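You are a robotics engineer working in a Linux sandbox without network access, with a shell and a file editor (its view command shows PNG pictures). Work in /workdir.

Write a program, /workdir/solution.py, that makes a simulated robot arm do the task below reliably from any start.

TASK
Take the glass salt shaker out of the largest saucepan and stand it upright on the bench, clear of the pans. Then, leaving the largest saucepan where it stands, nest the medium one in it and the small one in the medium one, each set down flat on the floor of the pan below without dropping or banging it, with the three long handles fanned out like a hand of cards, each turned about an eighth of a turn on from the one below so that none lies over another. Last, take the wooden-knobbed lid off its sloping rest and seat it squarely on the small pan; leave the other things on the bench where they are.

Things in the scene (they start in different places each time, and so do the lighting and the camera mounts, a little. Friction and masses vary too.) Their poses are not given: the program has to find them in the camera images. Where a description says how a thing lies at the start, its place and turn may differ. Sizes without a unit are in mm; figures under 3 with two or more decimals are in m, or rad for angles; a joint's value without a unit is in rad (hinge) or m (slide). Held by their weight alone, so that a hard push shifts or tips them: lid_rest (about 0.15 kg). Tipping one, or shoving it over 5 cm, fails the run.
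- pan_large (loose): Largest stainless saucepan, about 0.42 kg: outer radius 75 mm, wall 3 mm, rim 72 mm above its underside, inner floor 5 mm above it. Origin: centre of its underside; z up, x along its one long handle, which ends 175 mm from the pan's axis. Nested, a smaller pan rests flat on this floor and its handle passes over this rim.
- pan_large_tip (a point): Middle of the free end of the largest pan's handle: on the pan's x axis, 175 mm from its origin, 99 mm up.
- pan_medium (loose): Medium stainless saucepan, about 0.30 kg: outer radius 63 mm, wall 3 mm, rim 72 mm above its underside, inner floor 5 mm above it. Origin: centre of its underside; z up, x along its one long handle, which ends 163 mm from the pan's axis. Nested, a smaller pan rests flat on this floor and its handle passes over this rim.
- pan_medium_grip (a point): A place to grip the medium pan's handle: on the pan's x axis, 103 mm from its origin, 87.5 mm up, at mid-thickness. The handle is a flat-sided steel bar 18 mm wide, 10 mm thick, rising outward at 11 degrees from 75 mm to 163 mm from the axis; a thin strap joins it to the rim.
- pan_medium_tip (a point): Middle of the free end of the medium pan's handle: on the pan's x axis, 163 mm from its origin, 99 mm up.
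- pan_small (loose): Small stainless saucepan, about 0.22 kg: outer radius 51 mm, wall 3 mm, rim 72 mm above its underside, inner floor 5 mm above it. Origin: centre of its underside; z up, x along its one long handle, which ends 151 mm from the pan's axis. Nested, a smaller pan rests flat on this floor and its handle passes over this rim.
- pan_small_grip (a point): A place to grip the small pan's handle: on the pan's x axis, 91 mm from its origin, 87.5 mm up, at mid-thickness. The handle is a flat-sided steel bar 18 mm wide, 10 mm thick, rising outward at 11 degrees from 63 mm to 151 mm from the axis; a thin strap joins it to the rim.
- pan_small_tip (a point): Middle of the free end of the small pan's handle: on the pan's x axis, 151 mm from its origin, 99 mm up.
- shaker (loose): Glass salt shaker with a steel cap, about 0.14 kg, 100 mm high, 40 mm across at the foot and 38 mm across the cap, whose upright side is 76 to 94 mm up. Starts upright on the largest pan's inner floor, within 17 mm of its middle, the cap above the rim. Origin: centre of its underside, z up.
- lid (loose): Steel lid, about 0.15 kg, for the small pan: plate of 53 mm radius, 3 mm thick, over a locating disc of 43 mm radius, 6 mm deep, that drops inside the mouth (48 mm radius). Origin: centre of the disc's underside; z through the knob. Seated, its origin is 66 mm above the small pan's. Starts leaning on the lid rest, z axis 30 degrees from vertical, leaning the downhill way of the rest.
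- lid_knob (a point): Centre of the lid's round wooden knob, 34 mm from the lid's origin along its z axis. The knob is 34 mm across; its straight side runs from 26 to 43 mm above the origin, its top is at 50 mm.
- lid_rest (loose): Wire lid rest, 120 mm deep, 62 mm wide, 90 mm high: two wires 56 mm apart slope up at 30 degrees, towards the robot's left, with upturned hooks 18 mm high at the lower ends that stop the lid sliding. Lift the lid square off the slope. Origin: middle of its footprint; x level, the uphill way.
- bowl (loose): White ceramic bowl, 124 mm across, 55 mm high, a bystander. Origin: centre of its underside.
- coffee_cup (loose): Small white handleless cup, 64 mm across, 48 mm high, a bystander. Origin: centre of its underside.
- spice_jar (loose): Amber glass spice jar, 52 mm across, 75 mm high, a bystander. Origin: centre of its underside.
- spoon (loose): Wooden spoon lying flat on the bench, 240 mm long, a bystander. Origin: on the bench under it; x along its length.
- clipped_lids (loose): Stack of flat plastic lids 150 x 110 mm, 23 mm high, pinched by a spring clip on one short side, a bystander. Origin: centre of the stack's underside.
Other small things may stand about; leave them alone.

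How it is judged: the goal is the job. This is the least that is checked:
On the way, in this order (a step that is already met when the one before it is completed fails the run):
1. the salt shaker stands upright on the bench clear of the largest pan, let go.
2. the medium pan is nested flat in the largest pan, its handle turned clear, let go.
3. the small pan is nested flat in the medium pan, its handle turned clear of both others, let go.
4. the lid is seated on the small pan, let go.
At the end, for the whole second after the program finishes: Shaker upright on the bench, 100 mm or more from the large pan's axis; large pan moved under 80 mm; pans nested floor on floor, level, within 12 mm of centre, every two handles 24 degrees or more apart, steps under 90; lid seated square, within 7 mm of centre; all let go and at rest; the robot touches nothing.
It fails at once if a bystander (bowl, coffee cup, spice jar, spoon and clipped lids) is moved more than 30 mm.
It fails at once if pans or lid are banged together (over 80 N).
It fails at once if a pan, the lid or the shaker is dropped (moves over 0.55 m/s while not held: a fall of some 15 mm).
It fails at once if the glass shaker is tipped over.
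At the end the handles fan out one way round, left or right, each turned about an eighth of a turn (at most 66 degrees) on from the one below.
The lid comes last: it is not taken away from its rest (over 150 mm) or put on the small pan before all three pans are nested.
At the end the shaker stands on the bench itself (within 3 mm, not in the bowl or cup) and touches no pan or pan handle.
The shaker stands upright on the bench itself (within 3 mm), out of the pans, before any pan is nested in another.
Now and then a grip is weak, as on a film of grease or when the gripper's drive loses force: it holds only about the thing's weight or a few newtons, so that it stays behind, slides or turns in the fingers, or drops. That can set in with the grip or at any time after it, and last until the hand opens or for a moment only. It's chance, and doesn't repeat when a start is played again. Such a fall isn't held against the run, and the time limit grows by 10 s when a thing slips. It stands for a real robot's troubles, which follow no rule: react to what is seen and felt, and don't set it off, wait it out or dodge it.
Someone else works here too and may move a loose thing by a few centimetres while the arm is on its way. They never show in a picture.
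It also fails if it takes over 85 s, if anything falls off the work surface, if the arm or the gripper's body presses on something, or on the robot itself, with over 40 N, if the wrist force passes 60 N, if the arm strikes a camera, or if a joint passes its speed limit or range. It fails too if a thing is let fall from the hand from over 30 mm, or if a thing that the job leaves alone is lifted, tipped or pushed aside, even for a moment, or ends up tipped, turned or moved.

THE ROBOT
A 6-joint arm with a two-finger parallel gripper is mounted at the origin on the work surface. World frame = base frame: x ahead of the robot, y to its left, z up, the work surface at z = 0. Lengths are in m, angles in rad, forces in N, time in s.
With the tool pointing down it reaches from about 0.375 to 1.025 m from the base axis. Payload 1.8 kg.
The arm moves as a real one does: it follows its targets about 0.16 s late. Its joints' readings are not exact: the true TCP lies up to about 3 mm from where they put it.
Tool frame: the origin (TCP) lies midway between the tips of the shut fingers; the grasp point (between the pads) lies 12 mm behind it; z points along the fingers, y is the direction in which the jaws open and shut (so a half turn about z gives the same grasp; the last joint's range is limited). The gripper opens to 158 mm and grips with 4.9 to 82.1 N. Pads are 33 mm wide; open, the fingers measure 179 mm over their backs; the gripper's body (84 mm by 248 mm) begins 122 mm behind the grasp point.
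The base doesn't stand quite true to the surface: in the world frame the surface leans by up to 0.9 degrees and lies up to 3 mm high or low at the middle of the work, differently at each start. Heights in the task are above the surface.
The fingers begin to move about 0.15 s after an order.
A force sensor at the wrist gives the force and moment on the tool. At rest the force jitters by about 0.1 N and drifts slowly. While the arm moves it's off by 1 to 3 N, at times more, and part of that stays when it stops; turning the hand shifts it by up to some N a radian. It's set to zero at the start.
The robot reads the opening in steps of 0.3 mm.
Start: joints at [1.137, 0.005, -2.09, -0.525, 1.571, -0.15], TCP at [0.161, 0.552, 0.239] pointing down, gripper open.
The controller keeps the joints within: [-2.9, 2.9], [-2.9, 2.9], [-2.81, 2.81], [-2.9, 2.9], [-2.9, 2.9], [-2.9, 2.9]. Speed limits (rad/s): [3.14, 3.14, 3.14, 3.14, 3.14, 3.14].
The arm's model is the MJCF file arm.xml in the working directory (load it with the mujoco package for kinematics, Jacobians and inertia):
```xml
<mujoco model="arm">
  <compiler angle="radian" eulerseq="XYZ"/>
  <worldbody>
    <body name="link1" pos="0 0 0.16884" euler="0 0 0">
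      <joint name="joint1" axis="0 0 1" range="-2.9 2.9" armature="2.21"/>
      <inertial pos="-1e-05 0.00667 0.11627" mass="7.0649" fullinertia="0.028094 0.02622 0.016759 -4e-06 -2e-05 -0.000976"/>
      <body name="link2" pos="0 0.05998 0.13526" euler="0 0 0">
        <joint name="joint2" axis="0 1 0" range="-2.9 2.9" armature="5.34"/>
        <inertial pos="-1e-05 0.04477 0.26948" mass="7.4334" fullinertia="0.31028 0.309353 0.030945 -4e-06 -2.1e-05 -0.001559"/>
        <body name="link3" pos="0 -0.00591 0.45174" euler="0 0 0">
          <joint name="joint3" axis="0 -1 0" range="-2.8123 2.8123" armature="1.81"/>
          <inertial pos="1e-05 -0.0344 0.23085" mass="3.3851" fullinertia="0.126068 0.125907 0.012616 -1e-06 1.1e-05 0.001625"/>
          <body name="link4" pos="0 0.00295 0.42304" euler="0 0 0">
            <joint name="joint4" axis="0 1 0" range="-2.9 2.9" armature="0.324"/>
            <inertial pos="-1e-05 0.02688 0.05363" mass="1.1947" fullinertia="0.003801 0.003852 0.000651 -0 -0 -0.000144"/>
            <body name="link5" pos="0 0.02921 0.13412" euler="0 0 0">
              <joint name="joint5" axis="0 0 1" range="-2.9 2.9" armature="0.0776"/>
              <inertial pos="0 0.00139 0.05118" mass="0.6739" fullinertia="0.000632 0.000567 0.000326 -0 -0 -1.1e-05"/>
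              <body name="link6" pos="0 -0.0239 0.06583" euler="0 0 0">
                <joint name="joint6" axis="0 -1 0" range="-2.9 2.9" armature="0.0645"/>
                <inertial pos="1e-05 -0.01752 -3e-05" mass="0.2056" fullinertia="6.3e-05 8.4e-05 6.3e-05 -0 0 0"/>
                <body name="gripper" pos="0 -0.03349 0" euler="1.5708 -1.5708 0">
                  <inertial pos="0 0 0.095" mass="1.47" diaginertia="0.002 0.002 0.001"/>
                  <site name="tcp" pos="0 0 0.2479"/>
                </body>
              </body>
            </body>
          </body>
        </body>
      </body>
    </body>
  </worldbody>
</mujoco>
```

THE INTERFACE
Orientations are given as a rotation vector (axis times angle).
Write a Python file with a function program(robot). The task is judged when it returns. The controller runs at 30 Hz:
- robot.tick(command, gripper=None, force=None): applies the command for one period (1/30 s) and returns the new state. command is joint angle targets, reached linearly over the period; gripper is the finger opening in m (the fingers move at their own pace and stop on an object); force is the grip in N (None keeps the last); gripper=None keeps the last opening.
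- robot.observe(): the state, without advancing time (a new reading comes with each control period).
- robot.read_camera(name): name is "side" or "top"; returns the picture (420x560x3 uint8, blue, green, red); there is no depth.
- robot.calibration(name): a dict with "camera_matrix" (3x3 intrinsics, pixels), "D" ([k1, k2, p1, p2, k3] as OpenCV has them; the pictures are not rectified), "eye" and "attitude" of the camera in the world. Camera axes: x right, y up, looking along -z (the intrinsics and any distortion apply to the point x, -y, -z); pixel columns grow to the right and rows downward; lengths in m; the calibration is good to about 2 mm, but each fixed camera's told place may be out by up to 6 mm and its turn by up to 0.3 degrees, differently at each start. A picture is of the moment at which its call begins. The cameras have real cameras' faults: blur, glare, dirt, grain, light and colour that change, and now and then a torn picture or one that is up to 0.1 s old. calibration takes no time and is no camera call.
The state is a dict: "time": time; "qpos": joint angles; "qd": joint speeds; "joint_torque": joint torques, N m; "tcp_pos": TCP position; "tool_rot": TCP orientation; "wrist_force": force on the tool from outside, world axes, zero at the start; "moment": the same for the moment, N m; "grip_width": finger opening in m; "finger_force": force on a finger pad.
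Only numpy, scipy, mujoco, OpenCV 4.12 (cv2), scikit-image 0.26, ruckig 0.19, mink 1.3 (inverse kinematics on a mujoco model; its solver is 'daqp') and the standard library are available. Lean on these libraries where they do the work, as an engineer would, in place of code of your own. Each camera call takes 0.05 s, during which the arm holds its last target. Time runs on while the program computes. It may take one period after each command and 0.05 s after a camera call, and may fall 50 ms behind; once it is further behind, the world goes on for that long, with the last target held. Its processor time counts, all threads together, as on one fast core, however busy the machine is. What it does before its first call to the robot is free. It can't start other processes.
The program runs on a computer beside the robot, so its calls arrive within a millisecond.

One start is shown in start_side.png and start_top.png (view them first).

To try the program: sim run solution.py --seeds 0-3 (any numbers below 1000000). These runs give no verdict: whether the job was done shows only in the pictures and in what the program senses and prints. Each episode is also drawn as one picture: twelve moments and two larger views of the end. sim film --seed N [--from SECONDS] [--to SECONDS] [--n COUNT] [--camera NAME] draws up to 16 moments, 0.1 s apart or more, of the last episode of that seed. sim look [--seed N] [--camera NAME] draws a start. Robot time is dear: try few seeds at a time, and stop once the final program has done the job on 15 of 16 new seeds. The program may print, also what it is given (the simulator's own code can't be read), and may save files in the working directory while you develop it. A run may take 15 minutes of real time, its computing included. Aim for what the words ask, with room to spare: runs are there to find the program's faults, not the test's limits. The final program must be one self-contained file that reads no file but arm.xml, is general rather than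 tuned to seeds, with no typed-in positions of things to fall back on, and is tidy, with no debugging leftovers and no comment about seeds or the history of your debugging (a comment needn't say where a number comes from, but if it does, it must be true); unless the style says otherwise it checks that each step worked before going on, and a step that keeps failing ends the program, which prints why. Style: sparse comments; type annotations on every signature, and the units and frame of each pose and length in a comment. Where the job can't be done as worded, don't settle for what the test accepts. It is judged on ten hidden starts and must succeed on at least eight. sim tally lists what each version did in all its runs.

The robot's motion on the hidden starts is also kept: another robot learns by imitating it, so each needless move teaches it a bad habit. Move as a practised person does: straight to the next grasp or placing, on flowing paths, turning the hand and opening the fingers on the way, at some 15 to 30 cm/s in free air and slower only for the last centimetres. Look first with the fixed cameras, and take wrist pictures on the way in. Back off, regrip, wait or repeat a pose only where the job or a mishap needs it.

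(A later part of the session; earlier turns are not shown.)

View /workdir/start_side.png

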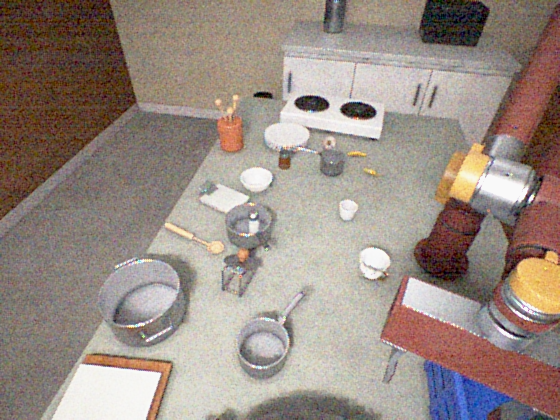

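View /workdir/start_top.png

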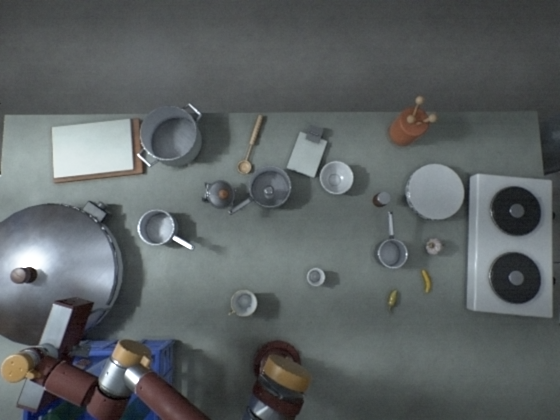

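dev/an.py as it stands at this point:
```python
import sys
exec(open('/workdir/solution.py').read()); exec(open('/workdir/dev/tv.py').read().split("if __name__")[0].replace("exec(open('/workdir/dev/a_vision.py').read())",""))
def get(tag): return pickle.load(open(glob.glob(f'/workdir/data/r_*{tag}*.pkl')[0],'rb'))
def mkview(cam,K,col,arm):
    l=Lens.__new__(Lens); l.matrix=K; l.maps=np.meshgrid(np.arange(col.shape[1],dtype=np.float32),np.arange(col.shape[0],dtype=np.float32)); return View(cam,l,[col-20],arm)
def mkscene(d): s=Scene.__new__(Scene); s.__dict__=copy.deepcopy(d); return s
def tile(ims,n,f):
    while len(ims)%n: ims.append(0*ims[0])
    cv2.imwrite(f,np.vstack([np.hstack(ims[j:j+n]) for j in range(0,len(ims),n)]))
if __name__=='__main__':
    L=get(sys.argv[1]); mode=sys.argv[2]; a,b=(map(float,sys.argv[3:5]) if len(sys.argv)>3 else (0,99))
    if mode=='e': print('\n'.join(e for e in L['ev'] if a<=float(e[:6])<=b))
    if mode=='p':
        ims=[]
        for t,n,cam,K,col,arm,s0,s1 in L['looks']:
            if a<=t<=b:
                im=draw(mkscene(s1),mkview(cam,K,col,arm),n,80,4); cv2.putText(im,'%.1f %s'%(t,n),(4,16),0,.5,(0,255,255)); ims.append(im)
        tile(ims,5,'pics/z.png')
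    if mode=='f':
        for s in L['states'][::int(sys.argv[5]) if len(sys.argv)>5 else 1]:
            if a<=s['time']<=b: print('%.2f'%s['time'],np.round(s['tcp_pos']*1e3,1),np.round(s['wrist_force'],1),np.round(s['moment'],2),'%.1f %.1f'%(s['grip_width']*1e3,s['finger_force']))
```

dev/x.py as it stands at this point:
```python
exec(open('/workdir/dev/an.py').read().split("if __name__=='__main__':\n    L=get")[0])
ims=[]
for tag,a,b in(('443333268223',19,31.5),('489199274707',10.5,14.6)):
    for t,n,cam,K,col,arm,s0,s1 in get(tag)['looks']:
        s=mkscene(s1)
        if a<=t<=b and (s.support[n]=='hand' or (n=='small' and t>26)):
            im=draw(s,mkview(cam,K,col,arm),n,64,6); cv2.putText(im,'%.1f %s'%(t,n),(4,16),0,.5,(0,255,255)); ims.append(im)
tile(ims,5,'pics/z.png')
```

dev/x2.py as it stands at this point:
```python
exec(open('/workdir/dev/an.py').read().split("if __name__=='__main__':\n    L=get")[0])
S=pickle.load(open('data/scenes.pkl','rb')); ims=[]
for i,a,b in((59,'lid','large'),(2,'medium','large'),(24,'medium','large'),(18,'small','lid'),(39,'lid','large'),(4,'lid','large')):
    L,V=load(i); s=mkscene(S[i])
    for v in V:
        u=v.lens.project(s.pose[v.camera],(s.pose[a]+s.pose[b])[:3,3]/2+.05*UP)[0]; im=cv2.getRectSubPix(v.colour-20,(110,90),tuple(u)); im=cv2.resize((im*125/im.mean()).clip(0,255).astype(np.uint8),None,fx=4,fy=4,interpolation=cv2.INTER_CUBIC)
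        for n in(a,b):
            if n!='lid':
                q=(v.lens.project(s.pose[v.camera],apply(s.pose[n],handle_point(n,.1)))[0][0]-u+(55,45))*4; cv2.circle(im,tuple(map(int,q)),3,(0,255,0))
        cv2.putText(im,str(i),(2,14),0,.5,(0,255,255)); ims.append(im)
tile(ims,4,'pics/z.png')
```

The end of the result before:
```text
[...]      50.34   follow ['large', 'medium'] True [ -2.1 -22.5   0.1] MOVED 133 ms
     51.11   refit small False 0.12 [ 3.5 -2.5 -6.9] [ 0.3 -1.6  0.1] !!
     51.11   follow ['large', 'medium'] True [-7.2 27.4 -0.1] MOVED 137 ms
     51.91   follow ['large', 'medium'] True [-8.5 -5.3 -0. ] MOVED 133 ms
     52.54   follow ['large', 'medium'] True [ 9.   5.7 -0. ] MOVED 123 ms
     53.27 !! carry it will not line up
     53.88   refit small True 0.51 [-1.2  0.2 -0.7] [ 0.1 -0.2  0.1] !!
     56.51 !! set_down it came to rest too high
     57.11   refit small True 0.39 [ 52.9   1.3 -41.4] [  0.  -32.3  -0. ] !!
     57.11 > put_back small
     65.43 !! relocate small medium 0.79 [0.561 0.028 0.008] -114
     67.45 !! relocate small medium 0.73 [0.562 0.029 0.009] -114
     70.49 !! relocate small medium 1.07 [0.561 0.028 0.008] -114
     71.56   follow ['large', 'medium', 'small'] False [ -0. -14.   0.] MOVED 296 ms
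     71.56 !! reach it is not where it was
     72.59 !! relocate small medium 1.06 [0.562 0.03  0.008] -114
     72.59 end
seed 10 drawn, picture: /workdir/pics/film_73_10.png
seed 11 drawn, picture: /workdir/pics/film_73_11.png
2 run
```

```bash
cd /workdir; sim film --seed 11 --from 11.5 --to 21.5 --n 12; sim film --seed 11 --from 32 --to 39.5 --n 12;  sim film --seed 10 --from 12 --to 26 --n 12; python dev/an.py 943711998623 e 44 48 | cut -c1-130; python dev/an.py 943711998623 p 44 56
```

```text
picture: /workdir/pics/part_0_11.png
picture: /workdir/pics/part_1_11.png
picture: /workdir/pics/part_2_10.png
 45.71    measure small medium top ev 1.61/3.00 d [-0.7 -1.7 -0.2] [ 0.1 -0.  -1.2] cam [-0.5 -0.2  0.3]
 45.71    measure small medium side ev 0.95/3.00 d [ 0.2 -0.  -0.1] [-0. -0.  0.] cam [0.  0.3 0.2]
 45.71   follow ['large', 'medium', 'small'] True [-0.1 -0.2 -0.3]  221 ms
 45.74    measure lid rest top ev 0.00/0.00 d [0. 0. 0.] [0. 0. 0.] cam [0. 0. 0.]
 45.74    measure lid rest side ev 1.25/2.90 d [-0.2  0.4 -0.2] [ 0.1 -0.8  0.8] cam [-0.   0.1 -0.1]
 45.74   follow ['lid'] True [-0.2  0.4 -0.2]  112 ms
 46.16    measure lid rest side ev 1.18/3.50 d [ 0.2 -0.1 -0.1] [ 0.3 -0.1  0.4] cam [-0.   0.1  0. ]
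 46.16   follow ['lid'] True [  0.2 -10.1  -0.1] MOVED 87 ms
 46.64    measure lid rest side ev 1.20/3.50 d [-0.  -0.1 -0. ] [-0.  -0.  -0.1] cam [-0.   0.1  0. ]
 46.64   follow ['lid'] True [-0.  -0.1 -0. ]  68 ms
 47.08 > grip lid
 47.98 > carry lid
```

View /workdir/pics/part_0_11.png

View /workdir/pics/part_1_11.png

View /workdir/pics/part_2_10.png

View /workdir/pics/z.png

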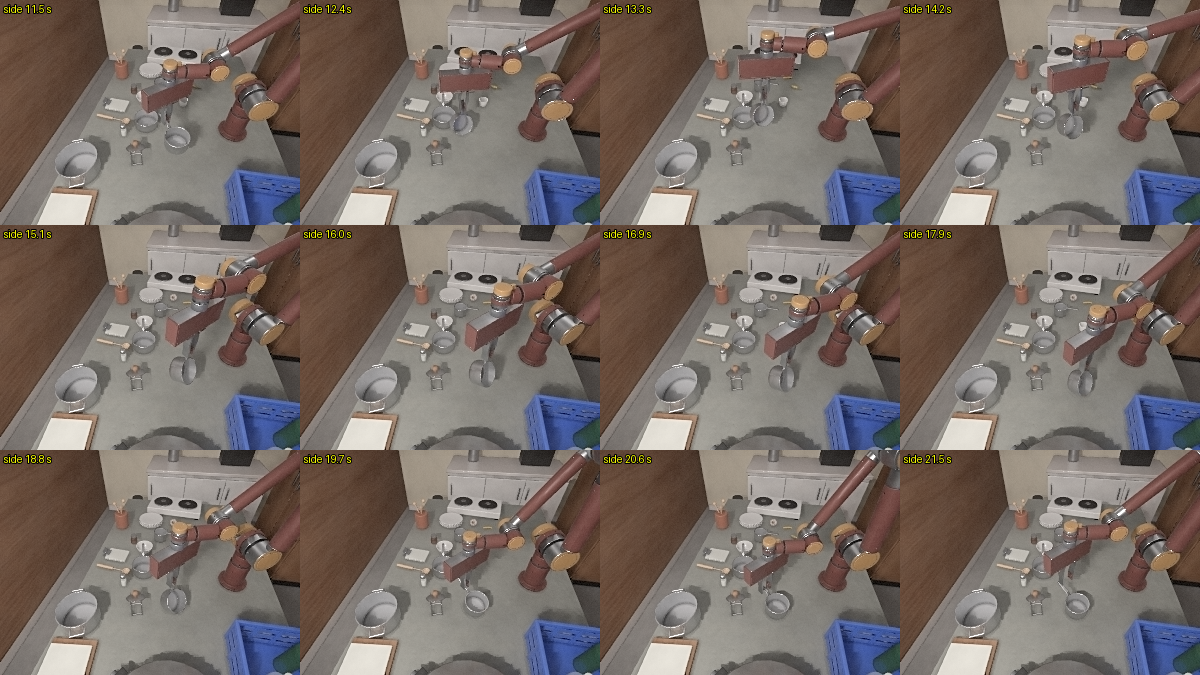

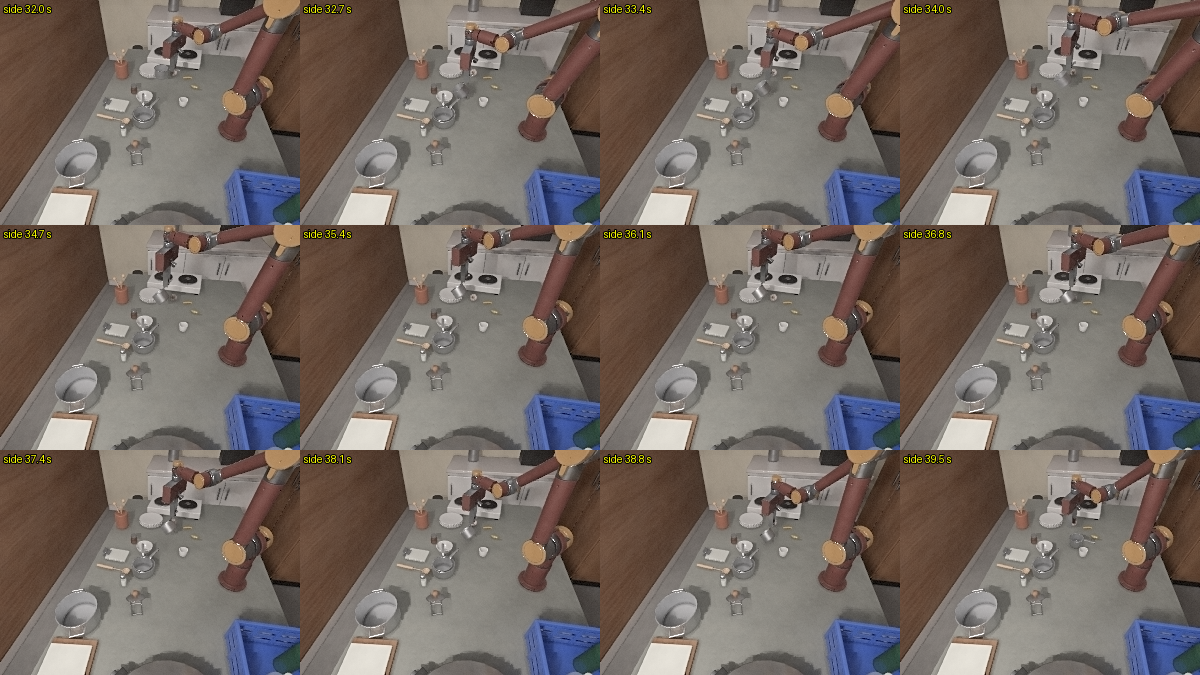

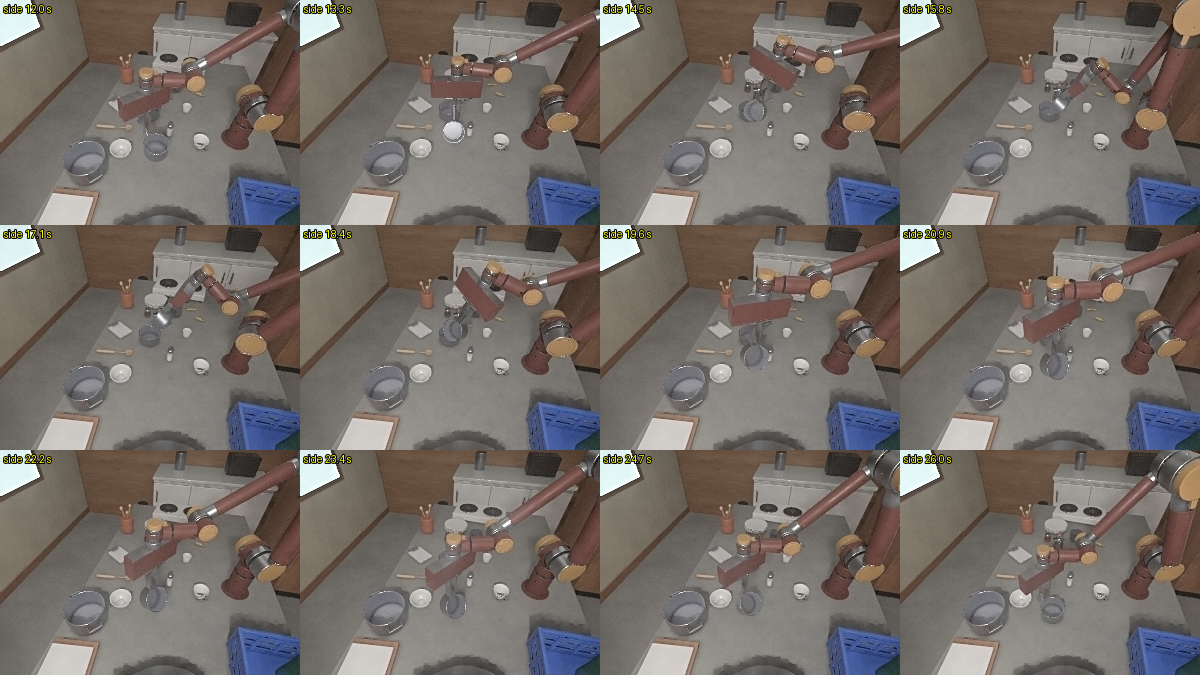

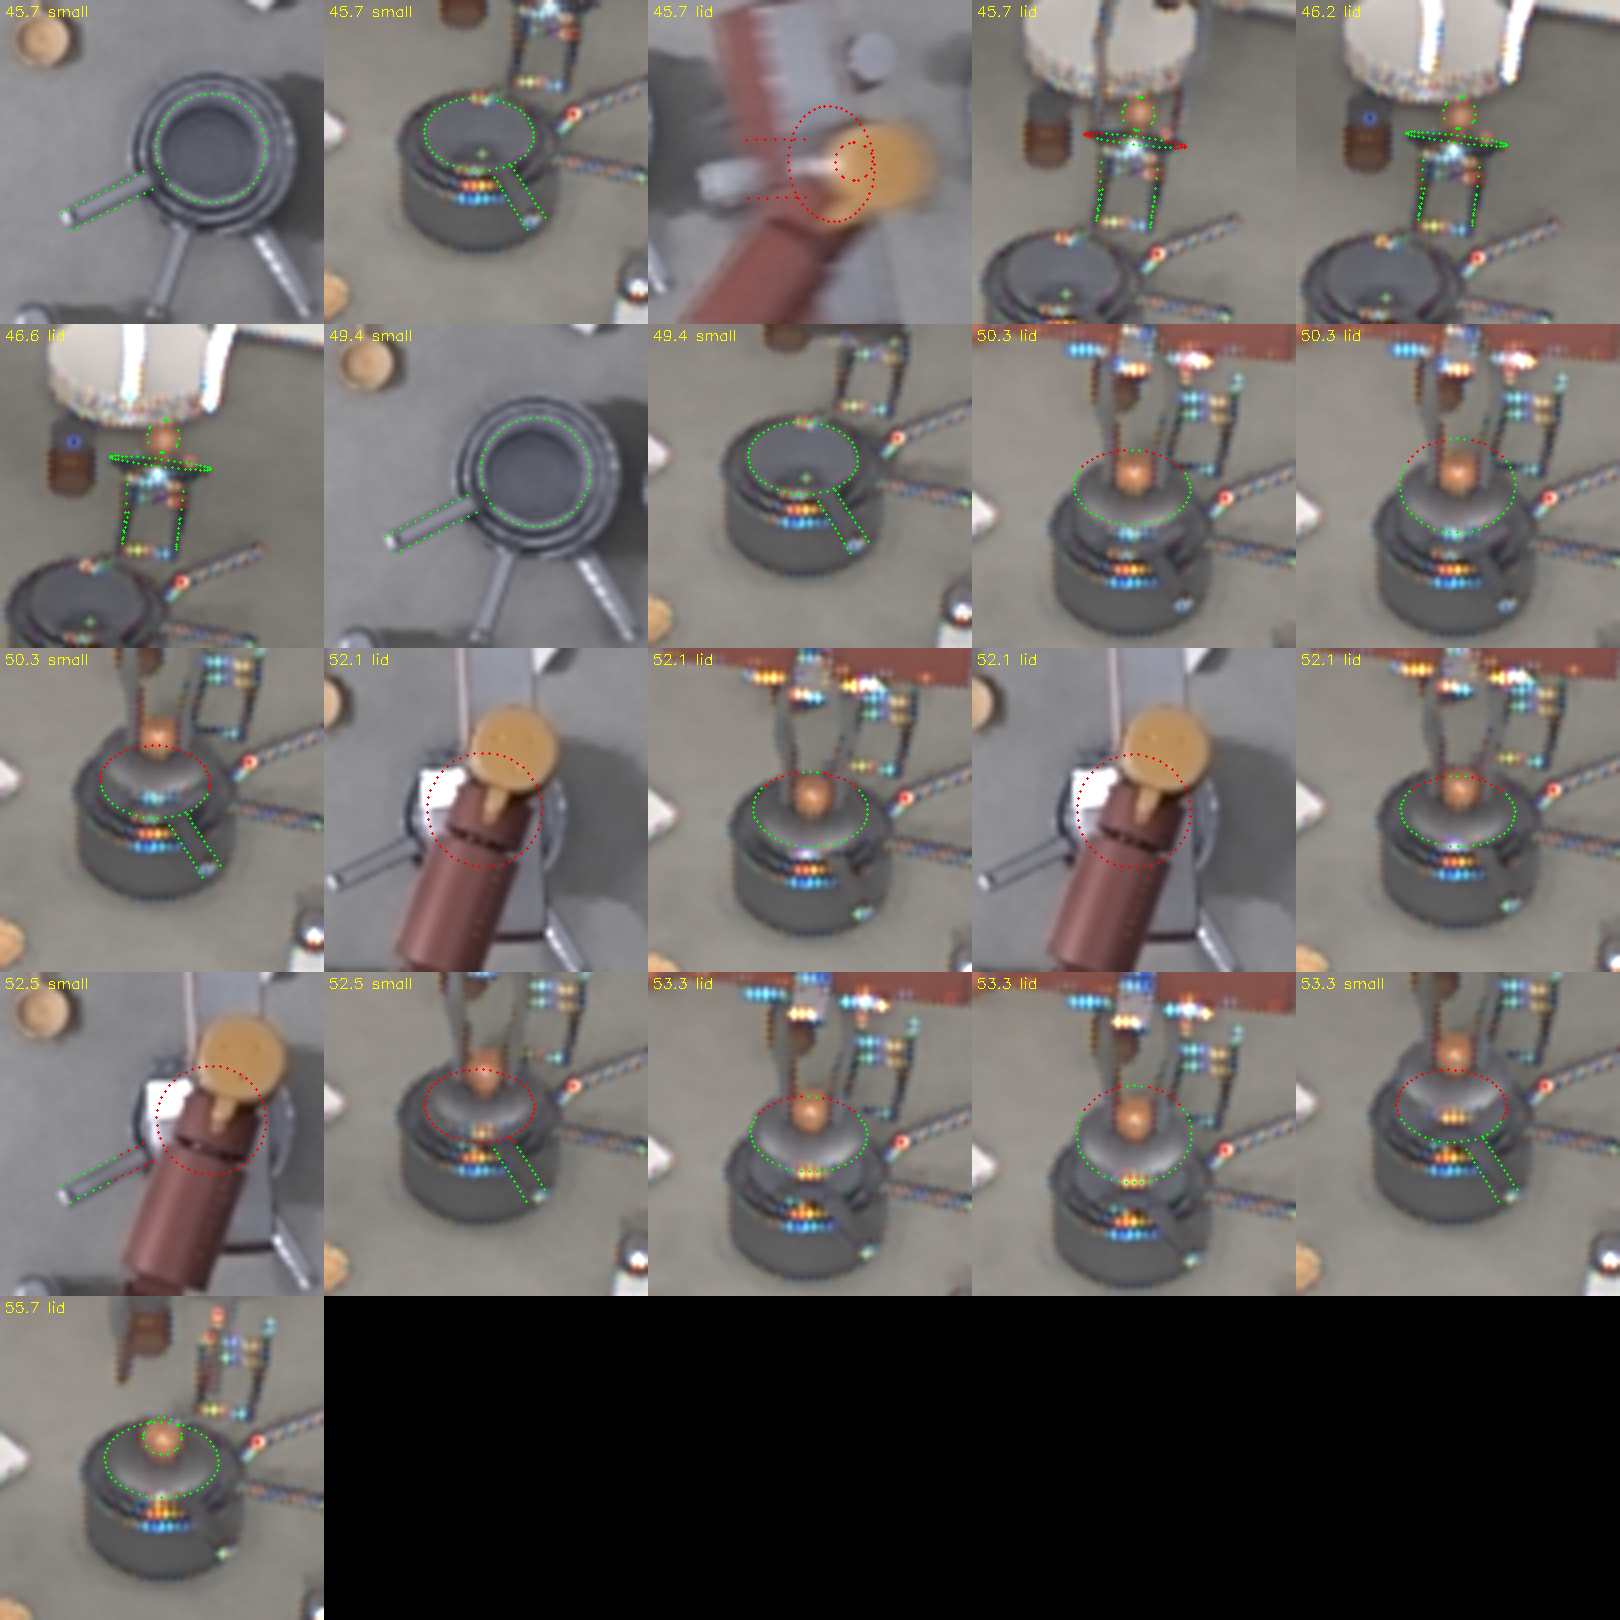

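```bash
cd /workdir; python dev/an.py 056604987746 f 35.2 39.5 4; python dev/an.py 056604987746 e 38.5 39.6 | cut -c1-130; python dev/an.py 056604987746 p 39 39.6
cat > dev/x.py <<'E'
exec(open('/workdir/dev/an.py').read().split("if __name__=='__main__':\n    L=get")[0])
import multiprocessing as mp
S=pickle.load(open('data/scenes.pkl','rb')); c0=contours
bars=lambda **k:rods(apply(REST_IN_LID,np.array([((.06,-.022,z),(.06,.022,z)) for z in(.002,.088)])),6,**k)
M={'plate':c0('plate','lid','side'),'dark':[ring(.052,.0075,48,weight=1.5,line=-1)],'knob':c0('knob','lid','side'),'rest':c0('rest','lid','side'),'bars+':[bars(line=1)],'bars-':[bars(line=-1)]}
def run(i):
    global contours
    L,V=load(i); s=mkscene(S[i]); contours=c0; P=variants(s.pose['lid'],disc_grid(.005,.0005),NO_TURN); T=P[s.judge('lid',V[:1],P,('plate','knob'))[0].argmax()]; T=T.copy(); T[2,3]-=.001
    d=(T-s.pose['side'])[:2,3]; d/=np.linalg.norm(d); P=variants(T,np.outer(np.arange(-.024,.0241,.002),d),NO_TURN)
    contours=lambda p,*a:M[p]
    return T[1,3],{k:s.judge('lid',V[1:],P,(k,))[0] for k in M}
with mp.Pool(4) as p: O=p.map(run,range(60))
x=np.arange(-24,25,2)
for far in(True,False):
    G=[o[1] for o in O if (o[0]<0)==far]; print('far' if far else 'near',len(G))
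    for k in M: print('%6s'%k,(100*np.mean([g[k] for g in G],0)).astype(int))
    for combo in(('plate','knob','rest'),('knob','rest'),('knob','rest','bars+'),('dark','knob','rest'),('plate','knob','knob','rest','bars+')):
        e=np.array([x[sum(g[k] for k in combo).argmax()] for g in G]); print(combo,e.mean().round(1),e.std().round(1),e.min(),e.max())
E
OPENBLAS_NUM_THREADS=1 python dev/x.py
```

View /workdir/pics/z.png

```text
35.28 [ 491.3 -358.4  292.8] [-0.6  1.2 -2.5] [-0.03  0.01  0.02] 17.4 70.0
35.42 [ 491.7 -358.7  293.3] [-1.   1.2 -2.9] [-0.04  0.04  0.01] 17.4 70.0
35.55 [ 492.1 -358.8  293.6] [-0.6  1.4 -2.6] [-0.06 -0.11  0.01] 17.7 29.2
35.68 [ 492.4 -359.   293.2] [-0.6  2.1 -3. ] [0.21 0.05 0.02] 17.4 70.0
35.82 [ 494.6 -361.6  292.6] [-0.3  0.1 -0.1] [-0.2  -0.09  0.02] 17.4 70.0
35.95 [ 492.7 -359.3  284.8] [-1.6  2.  -6.9] [0.23 0.18 0.02] 17.9 10.0
36.08 [ 494.1 -361.1  289.5] [ 0.7  0.3 -1.4] [ 0.03 -0.23  0.02] 17.9 10.0
36.22 [ 487.3 -359.6  292.5] [-0.7 -0.3 -1.4] [-0.11 -0.    0.01] 17.9 10.0
36.35 [ 475.  -353.8  293.4] [-0.5  1.1 -2.8] [-0.01  0.08  0.01] 17.9 10.0
36.48 [ 462.2 -347.8  292.8] [-1.2  1.  -1.9] [0.01 0.03 0.02] 17.9 10.0
36.62 [ 449.  -341.6  288.6] [-1.4  0.5 -1.6] [-0.04 -0.01  0.03] 17.9 10.0
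36.75 [ 435.9 -335.5  278.3] [-0.5  1.2 -2.9] [-0.02  0.04  0.02] 17.9 10.0
36.88 [ 426.5 -332.   270.4] [-2.4  1.5 -2.8] [0.01 0.11 0.02] 17.9 10.0
37.02 [ 422.2 -330.2  261.6] [-1.5  0.6 -4.4] [0.01 0.03 0.01] 17.9 10.0
37.15 [ 423.  -331.   255.6] [-0.   0.6 -1.1] [-0.05 -0.12  0.01] 17.9 10.0
37.28 [ 422.1 -330.2  243.9] [-1.1  2.3 -3.1] [0.05 0.02 0.02] 17.9 10.0
37.42 [ 422.  -330.3  233.8] [-0.9  1.3 -2.7] [-0.03 -0.    0.01] 17.9 10.0
37.55 [ 422.  -330.4  224.1] [-1.3  1.1 -3. ] [-0.04  0.02  0.01] 17.9 10.0
37.68 [ 422.  -330.4  214.6] [-0.9  1.4 -3.5] [-0.03  0.02  0.  ] 17.9 10.0
37.82 [ 422.1 -330.3  205.3] [-0.7  1.3 -2.9] [-0.03 -0.01  0.02] 17.9 10.0
37.95 [ 422.1 -330.3  195.9] [-0.7  1.  -2.4] [-0.02 -0.01  0.02] 17.9 10.0
38.08 [ 422.1 -330.4  186.6] [-1.1  1.5 -2.7] [-0.03  0.    0.01] 17.9 10.0
38.22 [ 422.1 -330.4  177.3] [-1.3  1.3 -3.6] [-0.03  0.01  0.01] 17.9 10.0
38.35 [ 422.1 -330.4  167.9] [-0.3  1.2 -3.1] [-0.02  0.01  0.01] 17.9 10.0
38.48 [ 422.1 -330.4  158.6] [-0.4  1.4 -3.7] [-0.02 -0.    0.02] 17.9 10.0
38.62 [ 427.1 -335.9  156.6] [-2.6  3.9 18.8] [0.7  0.73 0.02] 17.9 10.0
38.75 [ 426.3 -334.7  152.8] [-1.7  1.9  3.1] [0.12 0.16 0.01] 17.9 9.9
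38.88 [ 425.2 -333.4  152.8] [-0.3  1.5 -0.4] [-0.1 -0.1  0. ] 17.9 10.0
39.02 [ 425.2 -333.6  154.3] [-0.4  1.2 -0. ] [-0.01 -0.02  0.02] 32.3 0.0
39.15 [ 425.7 -334.4  156.1] [-0.6  1.3  0.3] [-0.03 -0.01  0.01] 50.8 0.0
 38.78 > let_go
 38.98 > find_again small
 39.49    measure small bench top ev 0.43/0.90 d [ 0.9  2.2 -0. ] [-0.  -0.   1.5] cam [-0.  -0.   0.1]
 39.49    measure small bench side ev -0.18/4.20 d [0. 0. 0.] [0. 0. 0.] cam [0. 0. 0.]
 39.49    measure small bench top ev 0.00/0.00 d [0. 0. 0.] [0. 0. 0.] cam [0. 0. 0.]
 39.49    measure small bench side ev -0.30/4.20 d [0. 0. 0.] [0. 0. 0.] cam [0. 0. 0.]
 39.54    measure small medium top ev 0.68/3.00 d [5.  6.4 0.1] [ 0.  -0.   0.6] cam [ 0.  -0.1 -0.3]
 39.54    measure small medium side ev 0.26/3.00 d [-1.3  2.3 -0.2] [ 0.  -0.1  0.4] cam [ 0.  -0.1  0.1]
 39.54 !! relocate small medium 0.94 [0.568 0.021 0.01 ] -119
 39.54 > reach small
far 31
 plate [-65 -63 -62 -61 -60 -60 -60 -59 -57 -52 -42 -29 -19 -13 -13 -15 -20 -29 -39 -47 -51 -54 -54 -55 -56]
  dark [-47 -51 -51 -49 -44 -36 -22  -2  16  28  32  31  28  26  24  25  24  17   8  -2 -11 -18 -24 -32 -40]
  knob [33 38 44 48 53 57 60 62 63 64 64 63 63 61 59 56 53 48 42 36 29 23 17 11  4]
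  rest [18 22 26 30 33 37 40 43 46 48 49 50 50 49 46 43 41 39 37 34 32 28 25 21 18]
 bars+ [-35 -33 -29 -23 -17  -9  -5  -7 -11 -14 -17 -18 -15 -10  -5   0   2   4   4   0  -6 -12 -19 -21 -22]
 bars- [-32 -31 -32 -32 -32 -29 -24 -18  -9   1   8  13  13   8   1  -8 -18 -24 -25 -22 -17 -14 -14 -17 -22]
('plate', 'knob', 'rest') 1.4 3.4 -6 10
('knob', 'rest') -2.2 3.8 -12 4
('knob', 'rest', 'bars+') 0.8 8.3 -14 14
('dark', 'knob', 'rest') -2.3 4.0 -8 8
('plate', 'knob', 'knob', 'rest', 'bars+') 1.2 6.5 -14 12
near 29
 plate [-66 -66 -67 -65 -63 -62 -64 -64 -58 -48 -37 -24 -13  -9 -12 -17 -27 -39 -49 -56 -61 -62 -61 -59 -58]
  dark [-52 -51 -48 -46 -46 -49 -49 -42 -26  -6  10  16  12   7   3   0  -6 -17 -29 -39 -46 -49 -48 -44 -40]
  knob [14 19 24 30 35 41 47 53 59 63 67 69 69 68 64 58 50 41 32 24 16  9  2 -3 -8]
  rest [ 0  2  6 10 15 19 23 27 31 35 37 38 38 36 33 29 27 25 23 21 18 14 11  8  6]
 bars+ [-32 -32 -33 -34 -36 -37 -37 -32 -25 -19 -20 -23 -26 -35 -40 -34 -23 -15  -7  -2   3   1  -4 -17 -29]
 bars- [-34 -34 -35 -35 -36 -39 -41 -42 -40 -35 -27 -20 -15 -13 -14 -18 -16  -5   1  -2 -14 -22 -20 -17 -12]
('plate', 'knob', 'rest') 1.4 2.7 -4 8
('knob', 'rest') -1.2 2.0 -4 2
('knob', 'rest', 'bars+') 0.3 6.1 -6 14
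('dark', 'knob', 'rest') -1.6 2.1 -4 4
('plate', 'knob', 'knob', 'rest', 'bars+') 0.1 2.9 -6 8
```

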